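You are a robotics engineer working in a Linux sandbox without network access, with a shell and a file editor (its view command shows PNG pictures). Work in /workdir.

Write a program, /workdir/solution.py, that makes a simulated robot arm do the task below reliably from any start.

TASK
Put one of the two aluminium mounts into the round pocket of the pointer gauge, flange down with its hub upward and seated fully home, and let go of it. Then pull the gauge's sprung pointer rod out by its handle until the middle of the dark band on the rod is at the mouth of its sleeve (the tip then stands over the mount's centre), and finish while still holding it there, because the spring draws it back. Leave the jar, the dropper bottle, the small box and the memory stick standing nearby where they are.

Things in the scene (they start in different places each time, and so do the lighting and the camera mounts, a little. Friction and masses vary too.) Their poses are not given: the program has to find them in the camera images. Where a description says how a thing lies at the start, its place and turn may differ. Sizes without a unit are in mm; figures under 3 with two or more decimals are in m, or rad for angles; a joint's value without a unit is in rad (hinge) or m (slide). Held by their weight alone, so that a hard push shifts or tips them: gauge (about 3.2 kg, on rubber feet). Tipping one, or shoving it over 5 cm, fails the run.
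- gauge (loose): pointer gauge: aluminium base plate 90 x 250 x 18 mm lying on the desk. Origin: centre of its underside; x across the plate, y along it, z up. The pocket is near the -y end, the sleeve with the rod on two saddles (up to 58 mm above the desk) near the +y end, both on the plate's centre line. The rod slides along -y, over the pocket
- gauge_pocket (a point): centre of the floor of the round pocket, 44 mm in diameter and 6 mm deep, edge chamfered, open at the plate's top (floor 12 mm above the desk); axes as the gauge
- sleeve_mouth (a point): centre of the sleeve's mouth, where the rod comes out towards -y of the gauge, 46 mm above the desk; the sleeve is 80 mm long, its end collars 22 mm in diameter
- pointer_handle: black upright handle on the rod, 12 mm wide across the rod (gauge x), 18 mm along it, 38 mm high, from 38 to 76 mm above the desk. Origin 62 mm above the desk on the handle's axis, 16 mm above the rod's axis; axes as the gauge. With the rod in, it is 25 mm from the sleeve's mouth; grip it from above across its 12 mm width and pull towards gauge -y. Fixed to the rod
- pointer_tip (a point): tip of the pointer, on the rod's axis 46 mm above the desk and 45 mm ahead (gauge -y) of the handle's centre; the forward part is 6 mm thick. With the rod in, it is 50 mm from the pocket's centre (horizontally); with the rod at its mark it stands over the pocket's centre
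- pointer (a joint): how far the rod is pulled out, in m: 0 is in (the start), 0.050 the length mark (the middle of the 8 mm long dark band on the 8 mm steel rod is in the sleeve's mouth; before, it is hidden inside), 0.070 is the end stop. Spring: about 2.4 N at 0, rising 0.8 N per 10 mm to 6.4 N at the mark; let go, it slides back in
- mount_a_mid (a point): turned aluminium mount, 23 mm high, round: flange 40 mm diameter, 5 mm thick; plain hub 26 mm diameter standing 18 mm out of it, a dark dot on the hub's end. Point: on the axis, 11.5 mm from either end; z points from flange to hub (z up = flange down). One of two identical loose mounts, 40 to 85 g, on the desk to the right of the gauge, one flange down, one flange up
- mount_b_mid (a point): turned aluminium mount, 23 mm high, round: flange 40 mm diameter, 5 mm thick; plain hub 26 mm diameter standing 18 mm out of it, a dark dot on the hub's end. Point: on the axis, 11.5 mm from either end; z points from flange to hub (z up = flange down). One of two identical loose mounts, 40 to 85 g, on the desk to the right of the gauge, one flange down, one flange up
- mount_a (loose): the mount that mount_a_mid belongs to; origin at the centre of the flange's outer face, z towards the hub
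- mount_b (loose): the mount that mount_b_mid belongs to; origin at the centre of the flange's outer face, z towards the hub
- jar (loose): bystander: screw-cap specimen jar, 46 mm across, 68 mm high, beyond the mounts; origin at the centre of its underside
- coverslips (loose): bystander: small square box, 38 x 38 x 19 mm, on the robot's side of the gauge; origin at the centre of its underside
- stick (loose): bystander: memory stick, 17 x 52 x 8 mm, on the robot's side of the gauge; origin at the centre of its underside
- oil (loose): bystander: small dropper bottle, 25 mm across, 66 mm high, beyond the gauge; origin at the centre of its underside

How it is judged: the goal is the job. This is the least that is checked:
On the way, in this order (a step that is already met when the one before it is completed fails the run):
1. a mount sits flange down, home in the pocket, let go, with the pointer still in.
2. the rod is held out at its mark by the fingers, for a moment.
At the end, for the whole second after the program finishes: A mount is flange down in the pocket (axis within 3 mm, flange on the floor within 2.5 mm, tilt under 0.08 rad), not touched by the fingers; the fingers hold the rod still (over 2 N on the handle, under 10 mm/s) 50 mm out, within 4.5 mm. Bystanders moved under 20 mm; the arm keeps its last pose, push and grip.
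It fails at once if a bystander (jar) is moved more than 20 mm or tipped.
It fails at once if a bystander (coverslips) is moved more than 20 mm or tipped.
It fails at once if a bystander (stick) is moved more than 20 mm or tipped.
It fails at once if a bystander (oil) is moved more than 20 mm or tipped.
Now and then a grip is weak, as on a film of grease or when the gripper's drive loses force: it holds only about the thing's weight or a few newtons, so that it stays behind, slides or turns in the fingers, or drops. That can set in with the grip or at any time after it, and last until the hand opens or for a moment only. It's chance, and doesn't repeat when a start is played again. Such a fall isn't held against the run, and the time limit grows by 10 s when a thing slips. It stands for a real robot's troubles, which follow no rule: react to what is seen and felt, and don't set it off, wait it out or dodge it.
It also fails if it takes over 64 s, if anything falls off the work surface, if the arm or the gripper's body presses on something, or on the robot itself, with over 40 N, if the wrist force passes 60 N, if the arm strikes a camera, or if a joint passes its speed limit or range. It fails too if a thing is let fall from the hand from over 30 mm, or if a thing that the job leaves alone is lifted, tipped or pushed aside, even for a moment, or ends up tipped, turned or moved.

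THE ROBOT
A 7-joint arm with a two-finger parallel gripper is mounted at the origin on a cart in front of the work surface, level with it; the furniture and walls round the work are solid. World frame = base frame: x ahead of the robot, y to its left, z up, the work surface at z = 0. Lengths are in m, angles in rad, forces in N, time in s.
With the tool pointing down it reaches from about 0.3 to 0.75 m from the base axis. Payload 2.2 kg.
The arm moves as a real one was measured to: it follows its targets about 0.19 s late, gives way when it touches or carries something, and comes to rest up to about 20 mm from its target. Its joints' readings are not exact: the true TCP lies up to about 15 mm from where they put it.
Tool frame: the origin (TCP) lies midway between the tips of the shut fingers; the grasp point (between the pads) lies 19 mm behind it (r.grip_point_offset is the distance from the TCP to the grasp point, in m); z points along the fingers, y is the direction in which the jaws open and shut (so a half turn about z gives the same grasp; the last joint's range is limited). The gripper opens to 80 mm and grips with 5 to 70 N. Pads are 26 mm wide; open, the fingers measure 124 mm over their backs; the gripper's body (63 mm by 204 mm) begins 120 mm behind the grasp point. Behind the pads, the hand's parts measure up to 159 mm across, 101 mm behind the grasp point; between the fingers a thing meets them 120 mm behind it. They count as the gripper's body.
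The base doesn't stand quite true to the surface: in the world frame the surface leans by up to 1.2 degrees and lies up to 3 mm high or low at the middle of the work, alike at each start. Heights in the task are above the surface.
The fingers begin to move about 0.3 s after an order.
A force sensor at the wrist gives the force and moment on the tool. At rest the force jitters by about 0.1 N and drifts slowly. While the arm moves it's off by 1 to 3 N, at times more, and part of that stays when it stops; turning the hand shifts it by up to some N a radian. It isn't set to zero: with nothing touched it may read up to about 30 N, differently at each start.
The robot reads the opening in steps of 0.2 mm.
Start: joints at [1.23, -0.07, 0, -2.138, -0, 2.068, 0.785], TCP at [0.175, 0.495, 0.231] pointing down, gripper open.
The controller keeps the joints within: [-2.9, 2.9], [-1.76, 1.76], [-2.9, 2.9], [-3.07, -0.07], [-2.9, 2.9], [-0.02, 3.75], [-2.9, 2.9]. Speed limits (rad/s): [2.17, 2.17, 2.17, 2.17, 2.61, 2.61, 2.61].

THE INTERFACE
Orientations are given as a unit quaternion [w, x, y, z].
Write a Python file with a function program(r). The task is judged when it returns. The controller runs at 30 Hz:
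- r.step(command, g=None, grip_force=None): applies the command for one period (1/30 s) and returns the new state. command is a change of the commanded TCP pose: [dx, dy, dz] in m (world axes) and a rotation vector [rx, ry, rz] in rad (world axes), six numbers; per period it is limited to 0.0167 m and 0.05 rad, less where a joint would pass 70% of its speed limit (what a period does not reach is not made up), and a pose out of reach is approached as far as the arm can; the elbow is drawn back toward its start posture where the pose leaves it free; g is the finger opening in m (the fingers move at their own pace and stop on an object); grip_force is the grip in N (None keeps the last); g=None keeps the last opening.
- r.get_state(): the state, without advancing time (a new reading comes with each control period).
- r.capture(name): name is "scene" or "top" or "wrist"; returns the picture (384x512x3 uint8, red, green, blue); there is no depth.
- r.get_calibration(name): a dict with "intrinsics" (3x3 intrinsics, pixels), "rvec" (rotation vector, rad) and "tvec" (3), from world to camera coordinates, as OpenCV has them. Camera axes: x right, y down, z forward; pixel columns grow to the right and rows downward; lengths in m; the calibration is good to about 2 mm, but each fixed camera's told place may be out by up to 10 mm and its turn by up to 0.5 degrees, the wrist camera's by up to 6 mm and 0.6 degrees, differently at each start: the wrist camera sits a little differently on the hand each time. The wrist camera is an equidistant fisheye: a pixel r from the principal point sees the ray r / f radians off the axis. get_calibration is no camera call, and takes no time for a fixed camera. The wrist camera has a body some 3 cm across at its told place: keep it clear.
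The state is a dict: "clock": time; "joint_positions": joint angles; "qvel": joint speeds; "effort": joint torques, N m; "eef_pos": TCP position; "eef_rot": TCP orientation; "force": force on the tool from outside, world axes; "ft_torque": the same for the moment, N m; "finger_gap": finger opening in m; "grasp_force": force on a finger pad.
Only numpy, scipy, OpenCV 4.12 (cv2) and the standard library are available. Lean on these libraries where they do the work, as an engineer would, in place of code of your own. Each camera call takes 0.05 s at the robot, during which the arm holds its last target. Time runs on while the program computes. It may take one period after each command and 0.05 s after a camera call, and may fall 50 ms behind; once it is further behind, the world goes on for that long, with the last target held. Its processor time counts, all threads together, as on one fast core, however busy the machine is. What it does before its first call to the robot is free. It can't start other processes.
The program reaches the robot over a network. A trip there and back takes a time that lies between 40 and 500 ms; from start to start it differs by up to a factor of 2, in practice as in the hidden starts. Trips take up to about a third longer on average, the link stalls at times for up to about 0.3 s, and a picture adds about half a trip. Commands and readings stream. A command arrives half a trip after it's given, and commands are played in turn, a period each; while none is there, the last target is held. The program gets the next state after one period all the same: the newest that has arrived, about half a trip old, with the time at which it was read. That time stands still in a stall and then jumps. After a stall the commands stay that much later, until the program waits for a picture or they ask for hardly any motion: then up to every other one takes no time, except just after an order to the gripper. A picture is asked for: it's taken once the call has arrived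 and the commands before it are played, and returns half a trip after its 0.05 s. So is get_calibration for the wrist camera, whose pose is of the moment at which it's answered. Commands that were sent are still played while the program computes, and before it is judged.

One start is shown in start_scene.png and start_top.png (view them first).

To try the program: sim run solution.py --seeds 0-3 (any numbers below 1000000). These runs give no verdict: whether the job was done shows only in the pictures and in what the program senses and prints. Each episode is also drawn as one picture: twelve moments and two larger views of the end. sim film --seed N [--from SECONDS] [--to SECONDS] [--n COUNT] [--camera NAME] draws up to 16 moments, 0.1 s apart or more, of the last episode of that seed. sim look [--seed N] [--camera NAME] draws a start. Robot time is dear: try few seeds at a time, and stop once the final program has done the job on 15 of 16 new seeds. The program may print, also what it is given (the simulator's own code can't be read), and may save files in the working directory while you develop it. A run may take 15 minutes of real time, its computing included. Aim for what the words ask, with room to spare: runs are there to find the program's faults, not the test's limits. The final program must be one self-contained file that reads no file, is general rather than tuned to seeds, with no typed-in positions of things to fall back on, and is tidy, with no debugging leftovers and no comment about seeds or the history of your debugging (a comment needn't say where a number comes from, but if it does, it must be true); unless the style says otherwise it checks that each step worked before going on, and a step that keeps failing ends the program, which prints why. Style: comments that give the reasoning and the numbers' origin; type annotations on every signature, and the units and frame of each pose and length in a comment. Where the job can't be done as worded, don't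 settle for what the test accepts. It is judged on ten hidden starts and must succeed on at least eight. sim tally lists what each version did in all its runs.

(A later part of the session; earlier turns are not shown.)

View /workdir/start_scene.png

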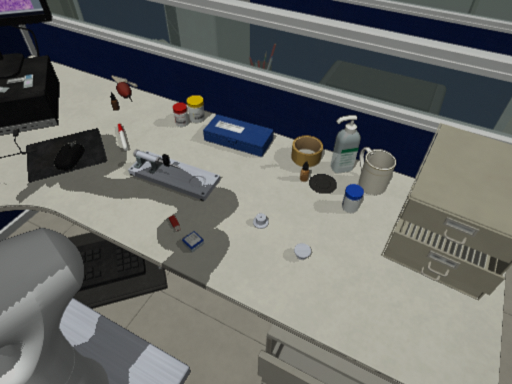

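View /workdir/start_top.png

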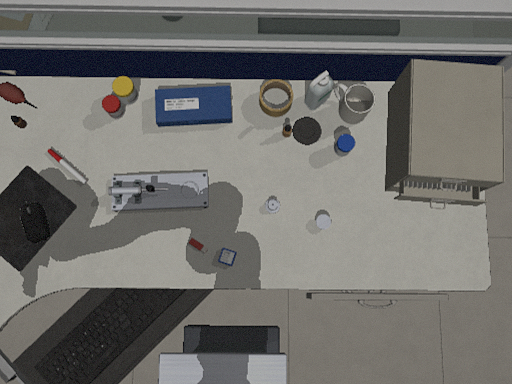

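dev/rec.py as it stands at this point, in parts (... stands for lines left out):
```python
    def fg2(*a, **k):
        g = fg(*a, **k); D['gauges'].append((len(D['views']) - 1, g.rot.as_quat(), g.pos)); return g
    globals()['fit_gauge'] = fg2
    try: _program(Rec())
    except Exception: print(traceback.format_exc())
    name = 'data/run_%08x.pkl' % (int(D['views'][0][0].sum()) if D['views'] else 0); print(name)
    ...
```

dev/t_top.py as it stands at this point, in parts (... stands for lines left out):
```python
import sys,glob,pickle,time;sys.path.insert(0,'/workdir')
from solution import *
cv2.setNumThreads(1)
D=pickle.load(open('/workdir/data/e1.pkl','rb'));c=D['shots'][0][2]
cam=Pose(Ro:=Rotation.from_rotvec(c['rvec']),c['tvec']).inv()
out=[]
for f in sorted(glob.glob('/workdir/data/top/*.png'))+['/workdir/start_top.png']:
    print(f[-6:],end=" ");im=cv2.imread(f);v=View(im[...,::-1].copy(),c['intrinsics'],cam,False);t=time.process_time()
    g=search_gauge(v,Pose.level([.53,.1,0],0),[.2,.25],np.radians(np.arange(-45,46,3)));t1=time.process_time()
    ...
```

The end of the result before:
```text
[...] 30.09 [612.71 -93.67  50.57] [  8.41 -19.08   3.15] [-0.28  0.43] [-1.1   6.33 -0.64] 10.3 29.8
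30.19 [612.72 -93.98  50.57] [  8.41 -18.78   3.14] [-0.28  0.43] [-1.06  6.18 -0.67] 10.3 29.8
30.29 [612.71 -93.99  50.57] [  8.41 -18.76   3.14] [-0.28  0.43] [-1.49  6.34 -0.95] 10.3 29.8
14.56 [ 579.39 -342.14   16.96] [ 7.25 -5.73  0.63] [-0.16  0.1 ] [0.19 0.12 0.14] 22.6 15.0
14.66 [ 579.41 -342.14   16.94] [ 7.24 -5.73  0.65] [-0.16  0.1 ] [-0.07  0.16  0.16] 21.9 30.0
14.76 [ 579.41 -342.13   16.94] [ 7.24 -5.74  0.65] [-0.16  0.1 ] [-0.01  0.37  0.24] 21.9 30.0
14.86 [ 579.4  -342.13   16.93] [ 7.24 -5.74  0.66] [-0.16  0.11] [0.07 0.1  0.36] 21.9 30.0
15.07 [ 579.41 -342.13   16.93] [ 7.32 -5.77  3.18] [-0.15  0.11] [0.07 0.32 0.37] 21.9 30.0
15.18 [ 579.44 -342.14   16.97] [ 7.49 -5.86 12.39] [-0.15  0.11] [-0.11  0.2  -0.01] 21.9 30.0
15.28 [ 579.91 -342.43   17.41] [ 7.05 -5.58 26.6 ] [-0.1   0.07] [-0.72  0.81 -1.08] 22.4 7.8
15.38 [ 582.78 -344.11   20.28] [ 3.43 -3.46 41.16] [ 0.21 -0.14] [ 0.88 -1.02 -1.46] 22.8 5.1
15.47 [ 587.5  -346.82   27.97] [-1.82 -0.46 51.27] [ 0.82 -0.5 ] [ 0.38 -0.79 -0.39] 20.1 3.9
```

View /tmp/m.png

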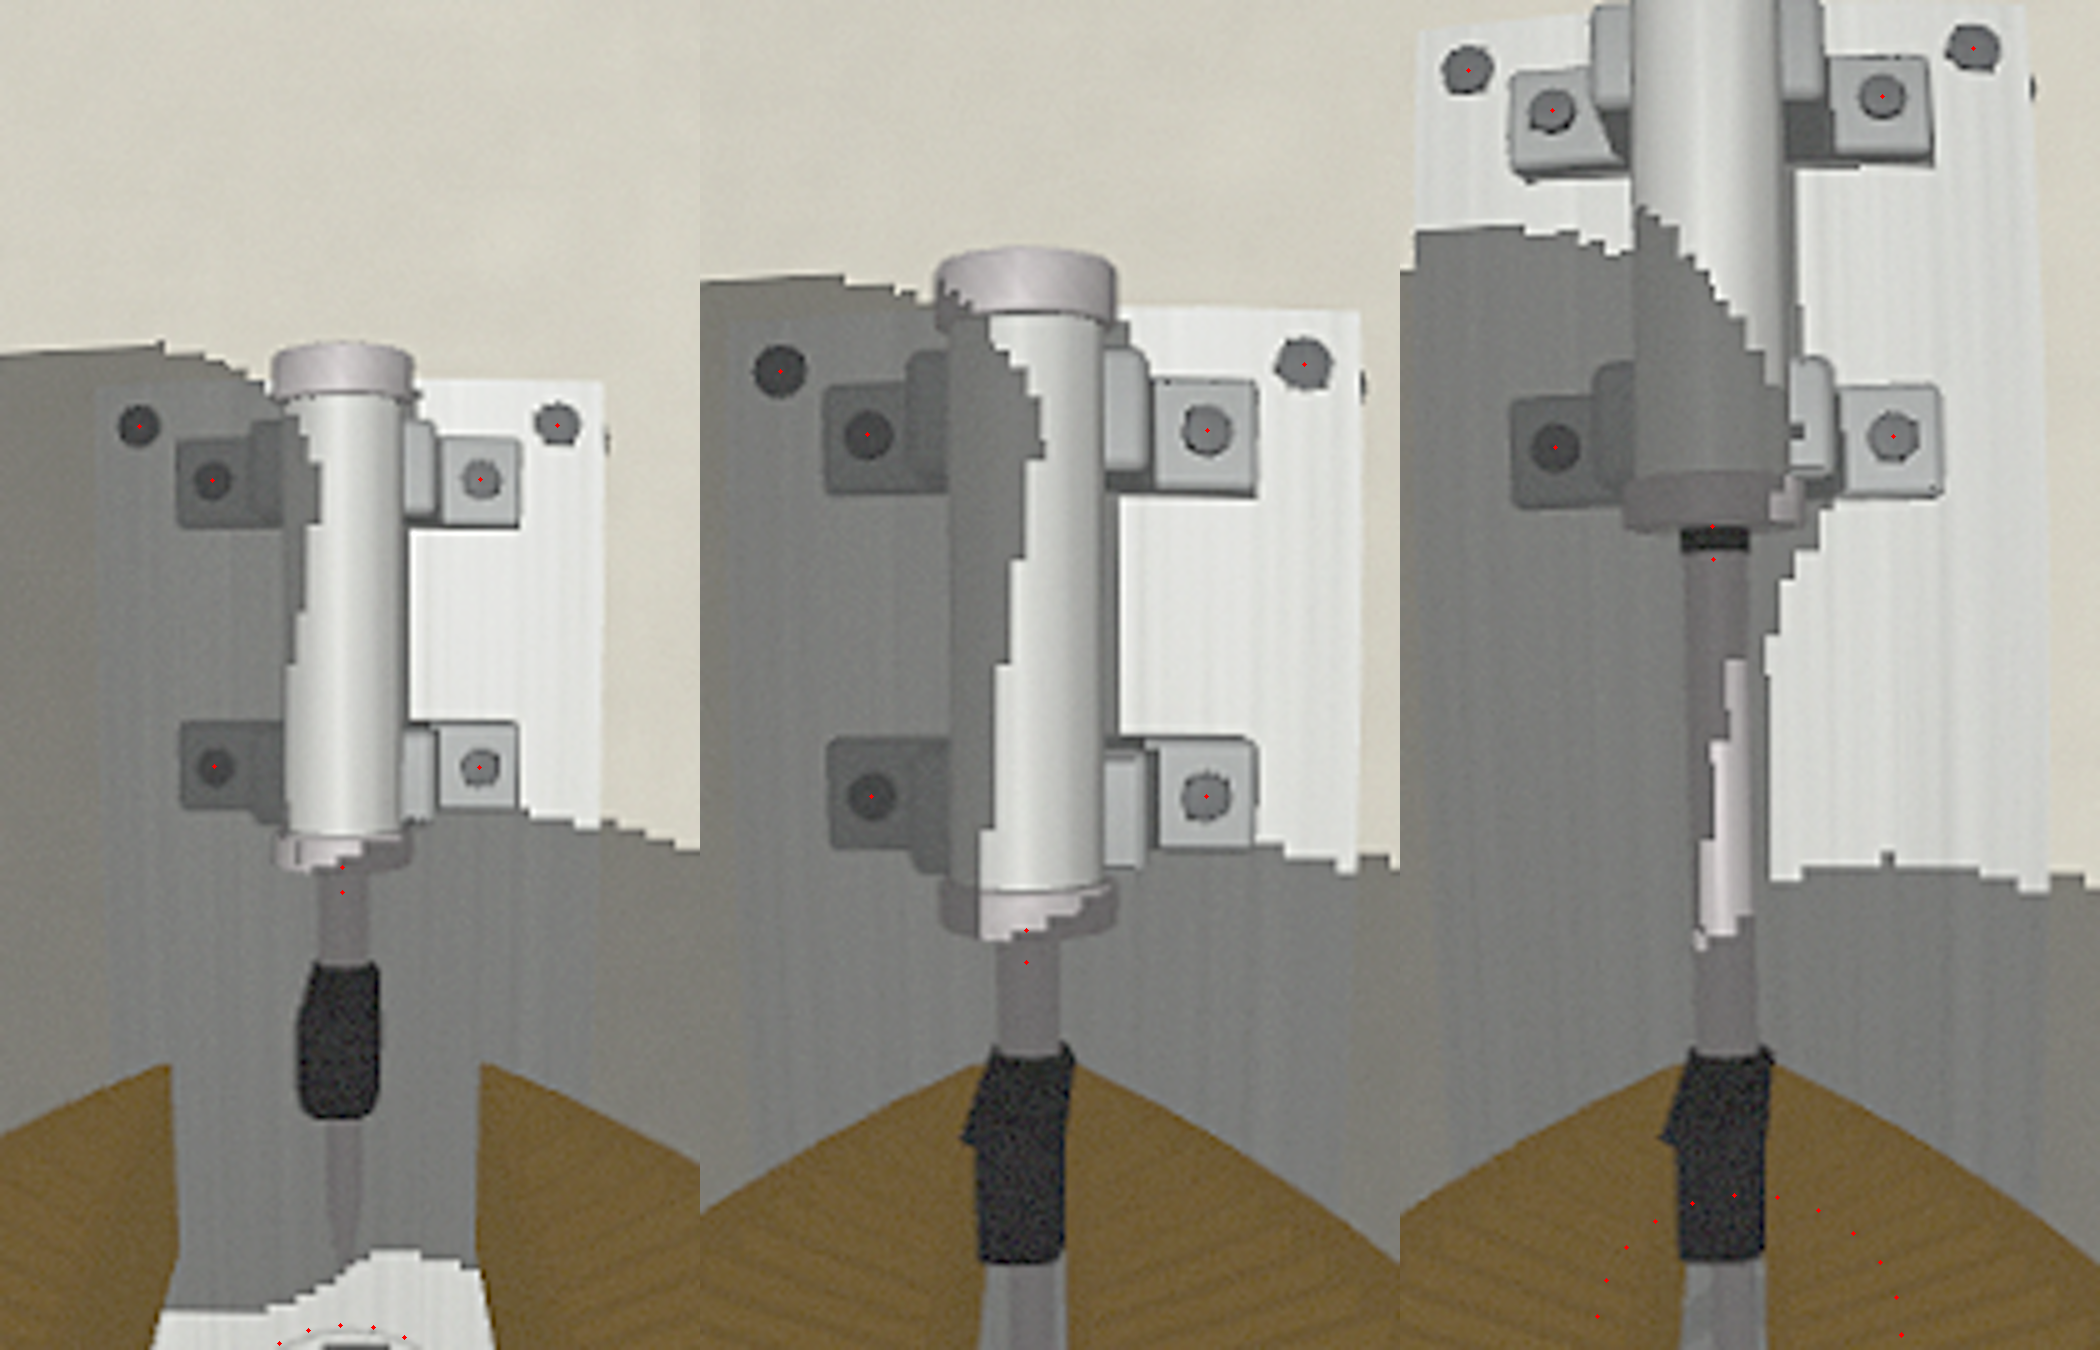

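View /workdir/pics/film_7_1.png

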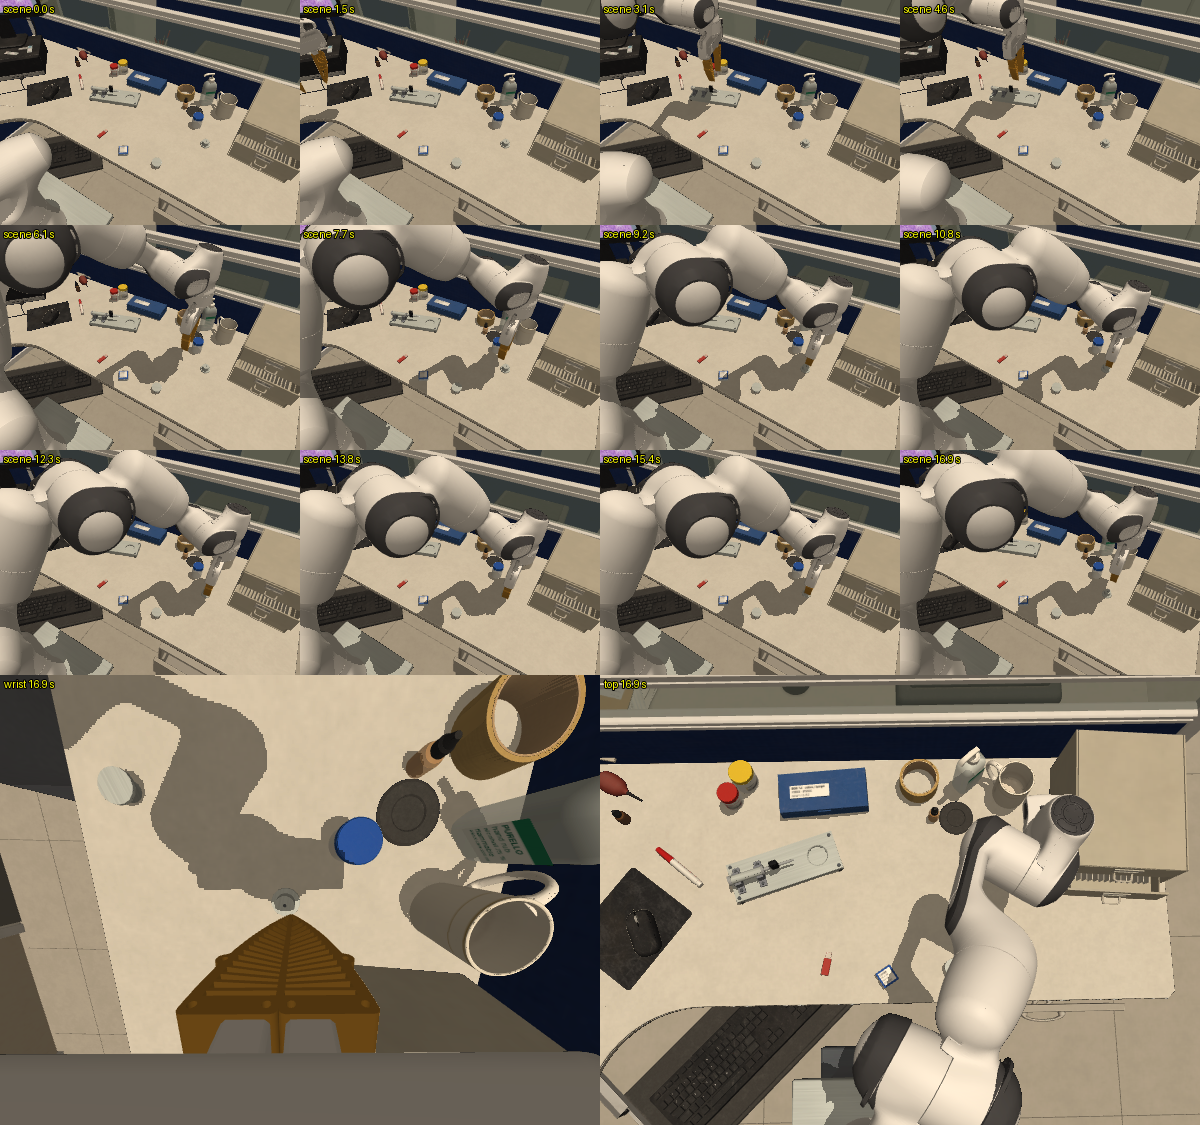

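```bash
cd /workdir; cat > dev/ba.py <<'E'
from ld import *
import io,contextlib
runs=[]
for f in sorted(glob.glob('/workdir/data/run_*.pkl')):
    D=load(f);obs=[]
    if len(D['G'])<3: continue
    for i,g in D['G'].items():
        v=D['V'][i];sp=[(k,find_spot(v,g*Pose.level(s,0),.003,SCREW_DIAMETER)) for k,s in enumerate(SCREWS)];sp=[(k,p) for k,p in sp if p is not None]
        st=D['views'][i][5];tool=Pose(Rotation.from_quat(st['eef_rot'],scalar_first=True),st['eef_pos'])
        obs.append((v,[k for k,p in sp],v.project(np.array([p for k,p in sp])),tool))
    runs.append((D['G'][1],obs))
P=lambda x:Pose(Rotation.from_rotvec(x[3:6]*.01),x[:3]*1e-3)
def model(m): return np.array([[x,y,18.5] for y in(-117,117) for x in(-37,37)]+[[x*m[0],y,m[3]] for y in m[1:3] for x in(-1,1)])*1e-3
def f(x,show=False):
    M=model(x[:4]);k=4;r=[]
    for g,obs in runs:
        G=g*P(x[k:k+6]);C=P(x[k+6:k+12]);fs=1+x[k+12]*.01;r+=[x[k+6:k+9]/2,x[k+9:k+12]/.6,x[k+12:k+13]/.5]
        if show:print('G',x[k:k+6],'C',x[k+6:k+13])
        k+=13
        for v,ks,px,tool in obs:
            K=v.intrinsics.copy();K[0,0]*=fs;K[1,1]*=fs;d=x[k:k+6];k+=6
            e=View(v.image,K,v.camera*C,True).project((G*P(d)).apply(M[ks]))-px
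            if show:print('   ',len(ks),d,np.linalg.norm(e,axis=1))
            r+=[e.ravel()/.2,d[:3]/.5,d[3:]/.1]
    return np.concatenate(r)
n=4+sum(13+6*len(o) for g,o in runs);x0=np.zeros(n);x0[:4]=23,56,106,26
s=least_squares(f,x0,loss='soft_l1',max_nfev=15);f(s.x,True);print(s.x[:4],np.sqrt(np.diag(np.linalg.inv(s.jac.T@s.jac)))[:4])
E
cd dev; time python3 ba.py; python3 - <<'E'
from ld import *
out=[]
for f in sorted(glob.glob('/workdir/data/run_*.pkl')):
    D=load(f);v=D['V'][2];c=np.r_[D['views'][2][5]['eef_pos'][:2],.025]
    for d in find_hubs(v,c,[.15,.15],D['G'][1])[:4]: out.append(cv2.resize(Patch(v,Pose.level(d,0),[.04,.04],.0005).rgb[...,::-1],(320,320)))
    print()
while len(out)%5:out.append(out[0]*0)
cv2.imwrite('/tmp/m.png',np.vstack([np.hstack(out[i:i+5]) for i in range(0,len(out),5)]))
E
```

View /tmp/m.png

```text
G [-0.23  1.11  0.05 -0.03 -0.04  0.12] C [ 0.27  0.99  0.27  0.22 -0.05 -0.18 -0.05]
    8 [ 0.34 -1.13  0.16 -0.01 -0.    0.05] [0.08 0.13 0.17 0.04 0.07 0.19 0.19 0.17]
    2 [ 0.12 -0.6  -0.42 -0.01 -0.   -0.  ] [0.24 0.19]
    2 [-0.05  0.1  -0.22 -0.01  0.   -0.01] [0.19 0.2 ]
    2 [-0.05  0.19 -0.14 -0.01 -0.    0.  ] [0.13 0.13]
    8 [-0.06  0.64  0.18  0.05  0.   -0.13] [0.2  2.   0.33 0.04 0.32 0.35 0.25 0.14]
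    6 [-0.18  1.13  0.46  0.02  0.    0.04] [0.37 0.11 0.17 0.13 0.2  0.48]
    6 [-0.18  0.18  0.01 -0.02 -0.    0.01] [0.28 0.27 0.14 0.19 0.23 0.15]
G [-1.07  0.3   0.   -0.49 -0.12  0.22] C [ 0.97  0.2  -0.06  0.02 -0.1  -0.37  0.09]
    8 [ 1.64 -0.26 -0.07  0.02  0.    0.13] [0.08 0.18 0.07 0.04 0.17 0.14 0.11 0.17]
    2 [ 0.57 -0.79 -0.07  0.01  0.01 -0.02] [0.11 0.21]
    2 [-0.19  0.02  0.1   0.    0.01 -0.02] [0.25 0.21]
    2 [-0.29 -0.13  0.18  0.01  0.01 -0.02] [0.32 0.31]
    8 [-0.05  0.79  0.29 -0.01 -0.01 -0.04] [0.18 1.77 0.1  0.2  0.18 0.18 0.18 0.15]
    6 [-0.96  1.17  0.05  0.   -0.    0.05] [0.17 0.46 0.22 0.15 0.4  0.15]
    6 [-0.42 -0.05 -0.32 -0.02 -0.01 -0.  ] [0.12 0.12 0.24 0.06 0.33 0.23]
    6 [-0.31 -0.2  -0.15 -0.01  0.   -0.02] [0.09 0.13 0.29 0.15 0.24 0.06]
G [-0.54  0.34 -0.14 -0.37 -0.89  0.07] C [ 0.5   0.34 -0.07  0.12 -0.31  0.05  0.09]
    8 [ 0.19 -0.12  0.21  0.01  0.01 -0.19] [0.16 0.11 0.11 0.09 0.28 0.25 0.19 0.26]
    2 [ 0.05 -0.01 -0.02  0.   -0.01  0.02] [0.27 0.25]
    2 [-0.24  0.1  -0.14 -0.01 -0.01  0.03] [0.32 0.37]
    2 [-0.24  0.18 -0.12 -0.01 -0.01  0.03] [0.32 0.47]
[ 22.95  55.77 105.75  25.08] [0.06 0.11 0.13 0.5 ]
hub [ 0.58 -0.34] 0.92 hub [ 0.57 -0.43] 0.78 hub [ 0.6  -0.33] 0.67 
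hub [ 0.46 -0.33] 0.9 
hub [ 0.36 -0.29] 0.9 hub [ 0.33 -0.32] 0.66 hub [ 0.38 -0.32] 0.64 
hub [ 0.57 -0.15] 0.81 

real	0m8.062s
user	0m12.703s
sys	0m0.140s
```

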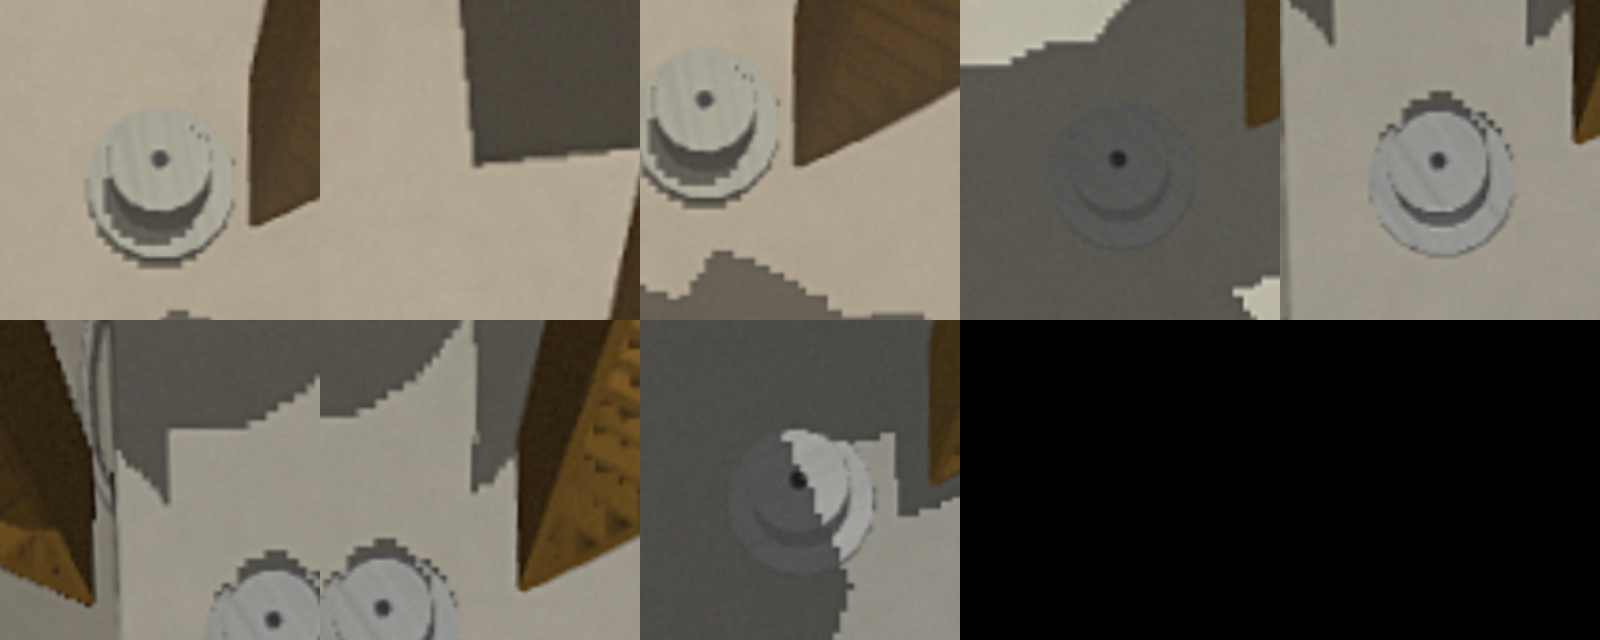

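```bash
cd /workdir; python3 - <<'E'
s=open('solution.py').read()
def rep(a,b):
    global s
    assert s.count(a)==1,(s.count(a),a); s=s.replace(a,b)
rep("[[x, y, 0.026] for y in (0.056, 0.106)","[[x, y, 0.025] for y in (0.0558, 0.1058)")
rep("MOUTH_Y = HANDLE[1] + 0.025\n","")
rep("# the screws, the saddles and the pocket's y were measured","# the screws and the pocket's y were measured")
rep('''sees; m, tool frame.
FINGERTIP_CORNERS = np.array([0.008, 0.0, 0.0])''','''sees; m, tool frame.
# Measured by averaging over several of the camera's told mountings.
FINGERTIP_CORNERS = np.array([0.0095, 0.0, -0.002])
FINGER_COLOUR = 0.55  # finger_colour() is about 0.8 on the fingers and up to 0.3 on the desk''')
rep('''FINGER_COLOUR = 0.55  # midway between the fingers' 0.8 and the warmest desk's 0.3


''','')
rep("clears the handle (76 mm) with a mount in hand","a held mount clears the handle (76 mm) and the jar")
rep('''MOUNT_OPENING = 0.054  # 7 mm of room either side of the flange
HANDLE_OPENING = 0.040
''','''OPENING = 0.050  # m: 12 mm of room either side of the hub, yet narrow among the bystanders
''')
rep("GRIP_FORCE = 30.0  # several","GRIP_FORCE = 30.0  # N, several")
rep("PAD_GIVE = 0.0034  # m by which the soft pads yield at that force (measured: 0.11 mm/N)\n","PAD_GIVE = 0.003  # m: the soft pads were seen to yield 4 mm on the hub, 1.5 mm on the handle\n")
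rep("TOUCH_FORCE = 4.0  # just","TOUCH_FORCE = 4.0  # N, just")
rep("MARK_TOLERANCE = 0.0015  # a third","MARK_TOLERANCE = 0.0015  # m, a third")
rep('''    print(f"gauge match {best_score:.2f}")
''','')
rep("if best_score < 0.5:","if best_score < 0.7:  # the gauge scores over 0.9")
rep('''    if diameter == DOT_DIAMETER: print(f"  dot {score:.2f} {depth[row + n, col + n]:.2f}")
''','')
rep('''    print("fit", len(found), np.round(misses, 1), np.round(fit.x[:3] * shift * 1e3, 1), np.round(np.degrees(fit.x[3:] * turn), 2))
''','')
rep("pixel_noise = 0.4","pixel_noise = 0.3  # how well a screw's centre is found")
a=s.index('def find_hubs');b=s.index('def rod_travel')
s=s[:a]+'''def find_hub(view: View, centre: Array, half: Sequence[float], gauge: Pose, least: float) -> Array | None:
    """The dot (m, world) of an upright mount; one that lies flange up shows none.

    It is looked for at the height of centre (m, world), within half (m) of it. least is
    the score asked for: a clear dot reaches 0.8 to 0.9, most other things under 0.6.
    """
    patch = Patch(view, Pose.level(centre, 0.0), half, 0.001)
    likeness, depth = patch.spots(DOT_DIAMETER, 0.6 * HUB_DIAMETER)
    full_depth = 0.5 if view.fisheye else 0.25  # the top camera blurs the dot
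    score = likeness * np.clip(depth / full_depth, 0, 1)
    # Unlike the corner of a shadow, a dot is darker than its surroundings on every side.
    around = patch.ring(0.8 * DOT_DIAMETER, 1.1 * DOT_DIAMETER).astype(np.uint8)
    enclosure = cv2.erode(patch.log, around) - cv2.erode(patch.log, np.ones((3, 3)))
    score *= 0.7 + 0.3 * np.clip(2 * enclosure / full_depth, 0, 1)
    # It lies on bare metal of about the desk's colour, clear of other details.
    tint = cv2.blur(patch.rgb, (15, 15)) / np.median(patch.rgb[::4, ::4], axis=(0, 1))
    score *= tint.max(axis=2) < 1.4 * tint.min(axis=2)
    clearing = patch.ring(1.4 * FLANGE_RADIUS, 2 * FLANGE_RADIUS)
    score -= 2 * cv2.filter2D(patch.dark_details(0.010) * patch.seen, -1, clearing / clearing.sum())
    for screw in gauge.apply(SCREWS):  # these look the same
        pixel = patch.frame.inv().apply(view.at_height(screw, centre[2]))[:2] / patch.cell + patch.middle
        cv2.circle(score, (int(pixel[0]), int(pixel[1])), int(2 * SCREW_DIAMETER / patch.cell), 0.0, -1)
    _, best, _, (col, row) = cv2.minMaxLoc(score)
    return patch.to_world(row, col) if best > least else None


'''+s[b:]
rep('''    """How far the rod is out (m), from where its steel meets the black handle."""
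''','''    """How far the rod is out (m), from where its steel meets the black handle.

    That edge shows at any travel and, unlike the band, cannot be taken for a shadow.
    """
''')
s=s[:s.index('class Arm:')]+'''class Arm:
    """Moves the downward-pointing hand, and takes the pictures.

    Joint friction leaves the arm several mm short of its target, so a PI loop on the
    measured pose adds a correction to the reference. The readings were seen to trail the
    commands by about 0.28 s; they are compared with the reference of that long ago.
    """

    GAIN_P, GAIN_I, GAIN_I_TURN = 0.6, 2.5, 0.8  # 1, 1/s, 1/s; more would hunt at this lag
    MAX_CORRECTION = np.repeat([0.03, 0.05], 3)  # m, rad: covers friction and the spring
    COLLISION_FORCE = 25.0  # N, well below the 40 N allowed

    def __init__(self, robot: Any) -> None:
        self.robot = robot
        self.state = robot.get_state()
        self.readings = deque([self.state] * 5, 5)  # the last distinct states
        self.fresh = True  # False while the link stalls
        self.force_zero = np.array(self.state["force"])
        self.sent = self.pose  # the controller's target, world
        self.target, self.yaw = self.pose.pos, self.pose.yaw  # the reference: m, rad, world
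        self.recent_targets = deque([np.r_[self.target, self.yaw]] * 12, 12)
        self.lean = Rotation.identity()  # turns the world's z into the desk's normal
        self.correction = np.zeros(6)  # m and rad, world axes
        self.free = np.eye(6)  # projects onto the directions in which the hand can move
        self.opening = float(self.state["finger_gap"])  # m, as last ordered
        self.held_width: float | None = None  # m; set while a thing is in the jaws
        self.intrinsics, self.camera = self.calibrate_camera()

    @property
    def pose(self) -> Pose:
        """The tool's pose (world)."""
        return Pose(Rotation.from_quat(self.state["eef_rot"], scalar_first=True), np.array(self.state["eef_pos"]))

    @property
    def force(self) -> Array:
        """Force on the tool since the last zeroing, over 0.1 s; N, world axes."""
        return np.mean([state["force"] for state in self.readings][-3:], axis=0) - self.force_zero

    @property
    def speed(self) -> float:
        """The TCP's speed, m/s."""
        old, new = self.readings[0], self.readings[-1]
        return float(np.linalg.norm(new["eef_pos"] - old["eef_pos"]) / max(new["clock"] - old["clock"], 1 / RATE))

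    def told_camera(self, name: str) -> tuple[Array, Pose]:
        """A camera's intrinsics (pixels) and pose (world) as the robot gives them."""
        told = self.robot.get_calibration(name)
        return told["intrinsics"], Pose(Rotation.from_rotvec(told["rvec"]), np.array(told["tvec"])).inv()

    def calibrate_camera(self) -> tuple[Array, Pose]:
        """The wrist camera's intrinsics (pixels) and pose (tool frame).

        Its place is told only to 6 mm; the fingertips that it sees put that right.
        """
        intrinsics, camera = self.told_camera("wrist")
        told = self.pose.inv() * camera
        tips = fingertip_midpoint(self.robot.capture("wrist"), intrinsics, self.state["finger_gap"])
        shift = FINGERTIP_CORNERS - told.apply(tips)
        if np.linalg.norm(shift) > 0.015:
            print("The fingertips are not clear in the picture; using the camera's told place.")
            return intrinsics, told
        return intrinsics, Pose(told.rot, told.pos + shift)

    def look_from_top(self) -> View:
        return View(self.robot.capture("top"), *self.told_camera("top"), fisheye=False)

    def look(self) -> View:
        """A wrist picture, taken at rest so that the joint readings belong to it."""
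        for _ in range(3):
            self.rest()
            before = self.pose.pos
            image = self.robot.capture("wrist")
            self.state = self.robot.get_state()
            if np.linalg.norm(self.pose.pos - before) < 0.001:
                break
        return View(image, self.intrinsics, self.pose * self.camera, fisheye=True)

    def send(self, command: Array, opening: float | None = None) -> None:
        """One control period: a change of target (m, rad, world axes) and a finger gap (m).

        Raises if the hand has lost what it held.
        """
        self.state = self.robot.step(command, g=opening, grip_force=GRIP_FORCE)
        self.fresh = self.state["clock"] > self.readings[-1]["clock"]
        if self.fresh:
            self.readings.append(self.state)
        self.recent_targets.append(np.r_[self.target, self.yaw])
        if self.held_width is not None and self.state["finger_gap"] < self.held_width / 2:
            self.held_width = None
            raise Slipped("it slipped out of the fingers")

    def tick(self, opening: float | None = None) -> None:
        """Follow the reference for one period; opening is a new finger gap in m."""
        def pointing_down(yaw: float) -> Rotation:
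            return self.lean * Rotation.from_euler("xz", [np.pi, yaw])

        history = np.array(self.recent_targets)
        due = history[:8].mean(axis=0)
        pose = self.pose
        error = self.free @ np.r_[due[:3] - pose.pos, (pointing_down(due[3]) * pose.rot.inv()).as_rotvec()]
        # In fast motion the error is mostly lag, which must not be learnt: it is faded out
        # altogether above 0.1 m/s or 0.2 rad/s, and along a moving axis above 0.02 m/s.
        rate = np.abs(history[-1] - history[0]) * RATE / (len(history) - 1)
        error /= 1 + (np.linalg.norm(rate[:3]) / 0.1) ** 4 + (rate[3] / 0.2) ** 2
        error[:3] /= 1 + (rate[:3] / 0.02) ** 2
        if self.fresh:
            learnt = error * np.repeat([self.GAIN_I, self.GAIN_I_TURN], 3) / RATE
            self.correction = np.clip(self.correction + learnt, -self.MAX_CORRECTION, self.MAX_CORRECTION)
        wanted = self.target + self.correction[:3] + np.clip(self.GAIN_P * error[:3], -0.003, 0.003)
        shift = wanted - self.sent.pos
        turn = (Rotation.from_rotvec(self.correction[3:]) * pointing_down(self.yaw) * self.sent.rot.inv()).as_rotvec()
        # Stay inside the controller's 16.7 mm and 0.05 rad a period, so that self.sent is true.
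        shift /= max(1.0, np.linalg.norm(shift) / 0.014)
        turn /= max(1.0, np.linalg.norm(turn) / 0.04)
        self.sent = Pose(Rotation.from_rotvec(turn) * self.sent.rot, self.sent.pos + shift)
        self.send(np.r_[shift, turn], opening)

    def guarded_tick(self) -> None:
        """A tick that gives way, and raises, if the hand has run into something."""
        self.tick()
        force = np.linalg.norm(self.force)
        if force > self.COLLISION_FORCE:
            self.relax()
            raise StepFailed(f"the hand met {force:.0f} N")

    def set_reference(self, position: Array) -> None:
        """Restart the reference at position (m, world), as if it had long been there."""
        self.target = position
        self.recent_targets.extend([np.r_[position, self.yaw]] * len(self.recent_targets))

    def relax(self) -> None:
        """Take all push off the hand where it is, and count it as free again."""
        self.set_reference(self.pose.pos)
        self.correction[:3] = 0.0
        self.free = np.eye(6)
        self.tick()

    def rest(self) -> None:
        """Leave the target alone until the arm is still."""
        for period in range(int(1.5 * RATE)):
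            self.send(np.zeros(6))
            if period >= 5 and self.fresh and self.speed < 0.004:
                return

    def move(self, goal: Array, yaw: float | None = None, speed: float = 0.2) -> None:
        """Take the reference straight to goal (m, world) and yaw (rad) at a mean speed (m/s)."""
        start, start_yaw = self.target, self.yaw
        yaw = start_yaw if yaw is None else yaw
        duration = max(np.linalg.norm(goal - start) / speed, abs(yaw - start_yaw) / 0.6, 0.4)
        for phase in np.linspace(0, 1, int(duration * RATE) + 1)[1:]:
            share = phase * phase * (3 - 2 * phase)
            self.target, self.yaw = start + share * (goal - start), start_yaw + share * (yaw - start_yaw)
            self.guarded_tick()

    def settle(self, tolerance: float, timeout: float = 1.5) -> None:
        """Servo until the TCP is within tolerance (m) of the reference, for at most timeout (s)."""
        for _ in range(int(timeout * RATE)):
            if np.linalg.norm(self.free[:3, :3] @ (self.target - self.pose.pos)) < tolerance and self.speed < 0.015:
                return
            self.guarded_tick()

    def rise(self, height: float) -> None:
        """Straight up to the world z height (m); slowly, as a quick start swings the hand aside."""
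        if height > self.target[2] + 0.005:
            self.move(np.r_[self.target[:2], height], speed=0.08)

    def touch_down(self, lowest: float) -> None:
        """Sink until the hand bears on something, but not below the world z lowest (m)."""
        speed = 0.02  # m/s; the lag then adds about 5 mm of overrun, some 4 N
        self.force_zero = self.force_zero + self.force
        while self.pose.pos[2] > lowest and self.target[2] > lowest - 0.02:
            self.target = self.target - UP * speed / RATE
            self.guarded_tick()
            if self.force[2] > TOUCH_FORCE:
                self.rest()
                if self.force[2] > 0.75 * TOUCH_FORCE:  # still there at rest, so not the sensor's error
                    self.set_reference(np.r_[self.target[:2], self.pose.pos[2]])
                    self.correction[2] = 0.0  # the next tick takes the push off
                    return
        raise StepFailed("nothing to touch at the expected height")

    def lift_off(self, air: float) -> None:
        """Rise from a contact until the readings show air (m) under the hand."""
        clear = self.pose.pos[2] + air
        self.move(self.target + (air + 0.009) * UP, speed=0.04)  # friction swallows up to 9 mm
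        for _ in range(int(1.5 * RATE)):
            if self.pose.pos[2] > clear:
                return
            self.guarded_tick()
        raise StepFailed("the hand does not lift")

    def set_opening(self, opening: float) -> None:
        """Order a finger gap (m) without waiting for it."""
        self.opening, self.held_width = opening, None
        self.tick(opening)

    def wait_for_fingers(self) -> float:
        """Wait until the fingers have arrived, or closed on something; returns their gap (m)."""
        for _ in range(int(2.5 * RATE)):
            self.send(np.zeros(6))
            gaps = [state["finger_gap"] for state in self.readings]
            gripping = self.opening < gaps[-1] and self.state["grasp_force"] > 0 and np.ptp(gaps) < 0.0005
            if gripping or abs(gaps[-1] - self.opening) < 0.002:
                return gaps[-1]
        raise StepFailed("the fingers do not follow their order")

    def grip(self, width: float) -> None:
        """Close on a thing of the given width (m)."""
        self.set_opening(0.0)
        gap = self.wait_for_fingers()
        if abs(gap + PAD_GIVE - width) > 0.005:
            raise StepFailed(f"the fingers closed to {gap * 1e3:.0f} mm on a thing of {width * 1e3:.0f} mm")
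        self.held_width = width

    def release(self) -> None:
        self.set_opening(OPENING)
        self.wait_for_fingers()


# -------------------------------------------------------------------------------- task


class Job:
    """The task's steps, with what is known of the scene."""

    def __init__(self, robot: Any) -> None:
        self.arm = Arm(robot)
        top = self.arm.look_from_top()
        # Search all that the arm reaches ahead of it (0.3 to 0.75 m). The gauge's pocket
        # end points roughly to the right, and the mounts lie on that side.
        middle, depth, side = 0.525, 0.225, 0.45
        turns = np.radians(np.arange(-60, 61, 2))
        self.gauge = search_gauge(top, Pose.level([middle, 0.0, 0.0], 0.0), [depth, 0.35], turns)  # world
        left = self.gauge.apply(POCKET)[1]
        centre = np.array([middle, (left - side) / 2, MOUNT_HEIGHT])
        dot = find_hub(top, centre, [depth, (left + side) / 2], self.gauge, least=0.6)
        if dot is None:
            raise StepFailed("the top camera shows no mount with its hub upward")
        self.dot = dot  # where the mount's dot was last known to be; m, world
        self.held = np.zeros(3)  # the dot while the mount is in the hand; m, tool frame

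    @property
    def hand_yaw(self) -> float:
        """The yaw (rad) that puts the jaws across the gauge and the camera towards its sleeve."""
        return self.gauge.yaw + np.pi / 2

    def above_desk(self, point: Array, height: float) -> Array:
        """The point (m, world) at height (m) above the desk, over the given one."""
        return np.r_[point[:2], self.gauge.pos[2] + height]

    def retreat(self) -> None:
        """Straight up to where the hand clears everything near the work."""
        self.arm.rise(self.gauge.pos[2] + TRAVEL_HEIGHT)

    def look_at_gauge(self) -> View:
        """Take a picture and refit the gauge: the readings' error shifts by a mm or two between poses."""
        view = self.arm.look()
        try:
            self.gauge = fit_gauge(view, self.gauge, 0.0015, np.radians(0.3), screws_needed=2)
        except StepFailed as failure:
            print(f"Keeping the gauge's last pose: {failure}.")
        return view

    def survey_gauge(self, attempt: int) -> None:
        """Find the gauge exactly, from where all eight screws are in sight."""
        rough = self.gauge
        # Another attempt looks from a little higher, which moves the hand's shadow.
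        self.arm.move(rough.apply([0.0, -0.035, 0.16 + 0.02 * attempt]), self.hand_yaw, speed=0.22)
        view = self.arm.look()
        gauge = search_gauge(view, rough, [0.05, 0.05], np.radians(np.arange(-6, 7)))
        for _ in range(2):  # the second pass looks for the screws at the right height
            gauge = fit_gauge(view, gauge, 0.01, np.radians(1.5), screws_needed=5)
        self.gauge = gauge
        self.dot = self.dot + gauge.pos - rough.pos  # the top camera errs alike for both
        self.arm.lean = Rotation.align_vectors([gauge.rot.apply(UP)], [UP])[0]

    def spot_mount(self, attempt: int) -> View:
        """Find the mount's dot from above; returns the picture that showed it."""
        for _ in range(2):
            # Away from the gauge, the hand's long side lies along x, clear of the furniture.
            by_gauge = np.all(np.abs(self.gauge.inv().apply(self.dot)[:2]) < PLATE_HALF + FLANGE_RADIUS)
            self.arm.move(self.above_desk(self.dot, TRAVEL_HEIGHT + 0.015 * attempt),
                          self.hand_yaw if by_gauge else np.pi / 2)
            view = self.arm.look()
            centre = self.above_desk(self.dot, MOUNT_HEIGHT)
            # Near the expected place a fainter dot will do; a dropped mount may lie further off.
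            near = find_hub(view, centre, [0.035, 0.035], self.gauge, least=0.52)
            dot = near if near is not None else find_hub(view, centre, [0.18, 0.18], self.gauge, least=0.65)
            if dot is None:
                break
            on_plate = view.at_height(dot, centre[2] + PLATE_TOP)
            self.dot = on_plate if np.all(np.abs(self.gauge.inv().apply(on_plate)[:2]) < PLATE_HALF) else dot
            if near is not None:
                return view
        raise StepFailed("the wrist camera shows no mount with its hub upward")

    def find_dot(self, view: View, near: Array) -> Array:
        """The mount's dot (m, world), within 10 mm of near (m, world) and at its height."""
        dot = find_spot(view, Pose.level(near, 0.0), 0.010, DOT_DIAMETER)
        if dot is None:
            raise StepFailed("the mount's dot is not where it should be")
        return dot

    def feel_mount(self, view: View) -> None:
        """Fix the dot seen in view: one picture gives no height, so the shut fingers feel for it.

        Leaves the open hand just above the hub.
        """
        arm = self.arm
        arm.set_opening(0.0)
        arm.move(self.dot + 0.02 * UP, speed=0.08)  # the desk's lean makes the height unsure by 10 mm
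        arm.wait_for_fingers()
        arm.touch_down(self.dot[2] - 0.018)
        self.dot = view.at_height(self.dot, arm.pose.pos[2])
        arm.lift_off(0.003)  # or the opening fingers would drag the mount along
        arm.release()
        by_pocket = np.linalg.norm(self.seat_error()) < FLANGE_RADIUS
        self.dot = self.find_dot(self.look_at_gauge() if by_pocket else arm.look(), self.dot)

    def pick_mount(self) -> None:
        """Grip the hub, and note where the dot is in the hand."""
        arm = self.arm
        arm.move(self.dot + (GRIP_HEIGHT - MOUNT_HEIGHT) * UP, speed=0.03)
        arm.settle(0.002)
        arm.grip(HUB_DIAMETER)
        view = arm.look()
        self.held = arm.pose.inv().apply(self.dot) * [1, 0, 1]  # the jaws centre it along y
        self.held = arm.pose.inv().apply(self.find_dot(view, arm.pose.apply(self.held)))

    def follow_held_mount(self) -> None:
        """Refit the gauge, and see whether the mount has slid in the fingers."""
        view = self.look_at_gauge()
        tool = self.arm.pose
        dot = find_spot(view, Pose.level(tool.apply(self.held), 0.0), 0.008, DOT_DIAMETER)
        if dot is not None:
            # Weight and touch-down act along the fingers, so a shift in the picture is taken
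            # as a slide that way. Under 1 mm it may be a shadow's edge on the dot.
            seen, camera = tool.inv().apply(dot), self.arm.camera.pos
            if abs(seen[0] - self.held[0]) > 0.001:
                slid = camera + (seen - camera) * (self.held[0] - camera[0]) / (seen[0] - camera[0])
                print(f"The mount has slid {(slid[2] - self.held[2]) * 1e3:.0f} mm in the fingers.")
                self.held = slid
        self.dot = tool.apply(self.held)

    def seat_error(self) -> Array:
        """How far the dot is from that of a seated mount; m, gauge axes."""
        return self.gauge.inv().apply(self.dot) - POCKET - MOUNT_HEIGHT * UP

    def is_seated(self) -> bool:
        """Home, a mount has 2 mm of play; on the rim it is 6 mm up. Both are measured to about 1 mm."""
        error = self.seat_error()
        return bool(np.linalg.norm(error[:2]) < 0.0035 and -0.005 < error[2] < 0.0035)

    def place_mount(self) -> None:
        """Carry the mount over, set it down in the pocket and let go."""
        arm = self.arm

        def tcp_for(clearance: float) -> Array:
            """The TCP (m, world) that centres the flange clearance (m) over the pocket's floor."""
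            return self.gauge.apply(POCKET + MOUNT_HEIGHT * UP) + clearance * UP - arm.pose.rot.apply(self.held)

        self.retreat()
        arm.move(self.above_desk(self.gauge.apply(POCKET), TRAVEL_HEIGHT), self.hand_yaw)
        arm.move(tcp_for(0.03), speed=0.07)
        arm.settle(0.003, 0.6)
        self.follow_held_mount()
        for last_try in (False, True):
            # A long, steady descent keeps the joints sliding, and so the hand on its line.
            arm.move(tcp_for(0.022), speed=0.03)
            arm.touch_down(tcp_for(-0.015)[2])
            self.follow_held_mount()
            if self.is_seated() or last_try:
                break
            print(f"The mount came down {np.round(self.seat_error() * 1e3, 1)} mm from home; aiming again.")
            arm.lift_off(0.008)
        arm.release()
        self.dot = self.find_dot(arm.look(), self.dot)  # left on the rim, it would have tipped

    def seat_mount(self, attempt: int) -> None:
        """Get the upright mount, wherever it now is, into the pocket; end above the handle."""
        arm = self.arm
        try:
            if arm.held_width is None:
                arm.release()
                self.retreat()
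                self.feel_mount(self.spot_mount(attempt))
                if not self.is_seated():  # a dropped one may have fallen in
                    self.pick_mount()
            if arm.held_width is not None:
                self.place_mount()
        except Slipped:
            self.dot = self.above_desk(arm.pose.pos, MOUNT_HEIGHT)
            raise
        if not self.is_seated():
            raise StepFailed(f"the mount is {np.round(self.seat_error() * 1e3, 1)} mm from home")
        left_at = self.dot
        self.retreat()
        self.hover_over_handle()
        self.dot = self.find_dot(self.look_at_gauge(), left_at)
        if np.linalg.norm(self.dot - left_at) > 0.005:  # more than the pocket's play allows
            raise StepFailed("the mount has moved since it was let go")
        print(f"Mount seated, measured {np.round(self.seat_error() * 1e3, 1)} mm from the pocket's centre.")

    def hover_over_handle(self) -> None:
        self.arm.move(self.gauge.apply([0.0, HANDLE[1], TRAVEL_HEIGHT]), self.hand_yaw, speed=0.12)
        self.arm.settle(0.003, 0.6)

    def measure_rod(self) -> float:
        """How far the rod is out now, m."""
        view = self.look_at_gauge()
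        return rod_travel(view, self.gauge)

    def pull_rod(self, attempt: int) -> None:
        """Grip the handle, pull the rod to its mark and keep it there."""
        arm = self.arm
        outward = self.gauge.rot.apply([0.0, -1.0, 0.0])
        if attempt > 0:
            if arm.held_width is not None:  # ease the rod back in, to spare it the snap
                arm.move(arm.target - outward * max(self.measure_rod() - 0.005, 0.0), speed=0.05)
                arm.rest()
            arm.relax()
            arm.release()
            self.retreat()
            self.hover_over_handle()
        travel = self.measure_rod()
        arm.move(self.gauge.apply([0.0, HANDLE[1] - travel, HANDLE_GRIP_HEIGHT]), self.hand_yaw, speed=0.04)
        arm.settle(0.0015)
        arm.grip(HANDLE_WIDTH)
        # The rod now guides the hand: correcting across it would only load the gauge.
        arm.free = np.outer(np.r_[outward, 0, 0, 0], np.r_[outward, 0, 0, 0])
        travel = self.measure_rod()
        hand_at_zero = outward @ arm.pose.pos - travel
        for _ in range(5):
            lead = outward @ (arm.target - arm.pose.pos)
            arm.move(arm.target + outward * (MARK - travel - lead), speed=0.04)
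            arm.settle(0.0007, 2.0)
            travel = self.measure_rod()
            slip = outward @ arm.pose.pos - hand_at_zero - travel
            if slip > HANDLE_LENGTH / 2:  # the pads are about to lose it
                raise StepFailed(f"the handle has slid {slip * 1e3:.0f} mm in the fingers")
            if abs(travel - MARK) < MARK_TOLERANCE:
                again = self.measure_rod()  # a creeping handle shows in a second picture
                if abs(again - travel) < 0.001:
                    print(f"Holding the rod {again * 1e3:.1f} mm out.")
                    return
                travel = again
        raise StepFailed(f"the rod stays at {travel * 1e3:.1f} mm")


def persist(name: str, step: Callable[[int], None]) -> None:
    """Run a step, which is told the attempt's number, until it works or has failed too often."""
    for attempt in range(ATTEMPTS):
        try:
            step(attempt)
            return
        except StepFailed as failure:
            print(f"{name}, attempt {attempt + 1}: {failure}.")
    raise StepFailed(f"{name.lower()} failed {ATTEMPTS} times")


def program(r: Any) -> None:
    cv2.setNumThreads(1)  # all threads' time counts, and the pictures are small
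    try:
        job = Job(r)
        persist("Finding the gauge", job.survey_gauge)
        persist("Seating the mount", job.seat_mount)
        persist("Pulling the rod", job.pull_rod)
    except StepFailed as failure:
        print(f"Stopped: {failure}.")
'''
rep("from typing import Any, Sequence","from typing import Any, Callable, Sequence")
rep('''the message says what was sensed."""
''','''the message says what was sensed."""


class Slipped(StepFailed):
    """The fingers have lost what they held."""
''')
open('solution.py','w').write(s)
E
python3 - <<'E'
s=open('/workdir/dev/rec.py').read()
s=s.replace("    try: _program","""    def spy(cls, name, fmt):
        f = getattr(cls, name)
        def w(self, *a, **k):
            v = f(self, *a, **k); print('   .', name, '%.1f' % r.get_state()['clock'], fmt(self, v, *a)); return v
        setattr(cls, name, w)
    mm = lambda x: np.round(np.asarray(x) * 1e3, 1)
    spy(Job, 'follow_held_mount', lambda j, v: (mm(j.seat_error()), mm(j.held)))
    spy(Job, 'measure_rod', lambda j, v: (mm(v), np.round(j.arm.force, 1)))
    spy(Job, 'spot_mount', lambda j, v, a: (mm(j.dot), mm(j.dot - j.arm.target)[:2]))
    spy(Job, 'feel_mount', lambda j, v, a: mm(j.dot))
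    spy(Job, 'survey_gauge', lambda j, v, a: (mm(j.gauge.pos), np.round(j.gauge.rot.as_euler('ZYX', degrees=True), 1)))
    try: _program""")
open('/workdir/dev/rec.py','w').write(s)
E
cat > dev/t_top.py <<'E'
from ld import *
import solution
D=pickle.load(open('/workdir/data/e1.pkl','rb'));c=D['shots'][0][2]
cam=Pose(Rotation.from_rotvec(c['rvec']),c['tvec']).inv()
mm=cv2.minMaxLoc;last=[]
def spy(a):
    last[:]=[a];return mm(a)
cv2.minMaxLoc=spy
def two():
    a=last[0].copy();_,b,_,p=mm(a);cv2.circle(a,p,8,0.,-1);return '%.2f/%.2f'%(b,mm(a)[1])
for f in sorted(glob.glob('/workdir/data/top/*.png'))+['/workdir/start_top.png']:
    v=View(cv2.imread(f)[...,::-1].copy(),c['intrinsics'],cam,False)
    class A:
        def __init__(s,r):pass
        def look_from_top(s):return v
    solution.Arm=A;j=Job(None);print(f[-6:-4],j.dot[:2],two(),end=' | ')
for f in sorted(glob.glob('/workdir/data/run_*.pkl')):
    D=load(f);v=D['V'][2];cc=np.r_[D['views'][2][5]['eef_pos'][:2],.025]
    print('\n',find_hub(v,cc,[.18,.18],D['G'][1],.5),two(),end='')
E
python3 dev/t_top.py
```

```text
00 [ 0.57 -0.13] 0.90/0.65 | 01 [ 0.61 -0.3 ] 0.87/0.74 | 02 [ 0.39 -0.26] 0.90/0.79 | 03 [ 0.48 -0.31] 0.88/0.76 | 04 [ 0.57 -0.22] 0.87/0.67 | 05 [ 0.47 -0.38] 0.89/0.59 | 06 [ 0.53 -0.12] 0.85/0.59 | 07 [ 0.58 -0.15] 0.87/0.70 | 08 [ 0.53 -0.27] 0.90/0.81 | 09 [ 0.55 -0.33] 0.86/0.76 | 10 [ 0.54 -0.29] 0.87/0.69 | 11 [ 0.62 -0.34] 0.90/0.71 | 12 [ 0.51 -0.18] 0.87/0.72 | 13 [ 0.52 -0.36] 0.90/0.67 | 14 [ 0.44 -0.2 ] 0.90/0.64 | 15 [ 0.57 -0.44] 0.75/0.61 | 16 [ 0.53 -0.32] 0.85/0.64 | 17 [ 0.57 -0.35] 0.87/0.74 | 18 [ 0.54 -0.24] 0.90/0.73 | 19 [ 0.6  -0.11] 0.88/0.74 | 20 [ 0.4  -0.28] 0.88/0.67 | 21 [ 0.42 -0.26] 0.86/0.66 | 22 [ 0.43 -0.3 ] 0.90/0.73 | 23 [ 0.59 -0.24] 0.84/0.72 | 24 [ 0.6  -0.24] 0.89/0.66 | 25 [ 0.45 -0.36] 0.88/0.68 | 26 [ 0.5  -0.25] 0.87/0.73 | 27 [ 0.51 -0.26] 0.79/0.69 | 28 [ 0.52 -0.3 ] 0.89/0.67 | 29 [ 0.43 -0.21] 0.89/0.66 | 30 [ 0.43 -0.31] 0.87/0.65 | 31 [ 0.63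 -0.24] 0.87/0.64 | 32 [ 0.62 -0.26] 0.86/0.64 | 33 [ 0.37 -0.25] 0.89/0.65 | 34 [ 0.57 -0.22] 0.83/0.76 | 35 [ 0.49 -0.22] 0.87/0.59 | 36 [ 0.54 -0.27] 0.87/0.72 | 37 [ 0.59 -0.25] 0.88/0.67 | 38 [ 0.35 -0.28] 0.88/0.70 | 39 [ 0.5  -0.34] 0.91/0.72 | op [ 0.53 -0.09] 0.89/0.59 | 
 [ 0.58 -0.34  0.03] 0.92/0.54
 [ 0.46 -0.33  0.03] 0.90/0.49
 [ 0.36 -0.29  0.03] 0.90/0.47
 [ 0.57 -0.15  0.03] 0.81/0.46
```

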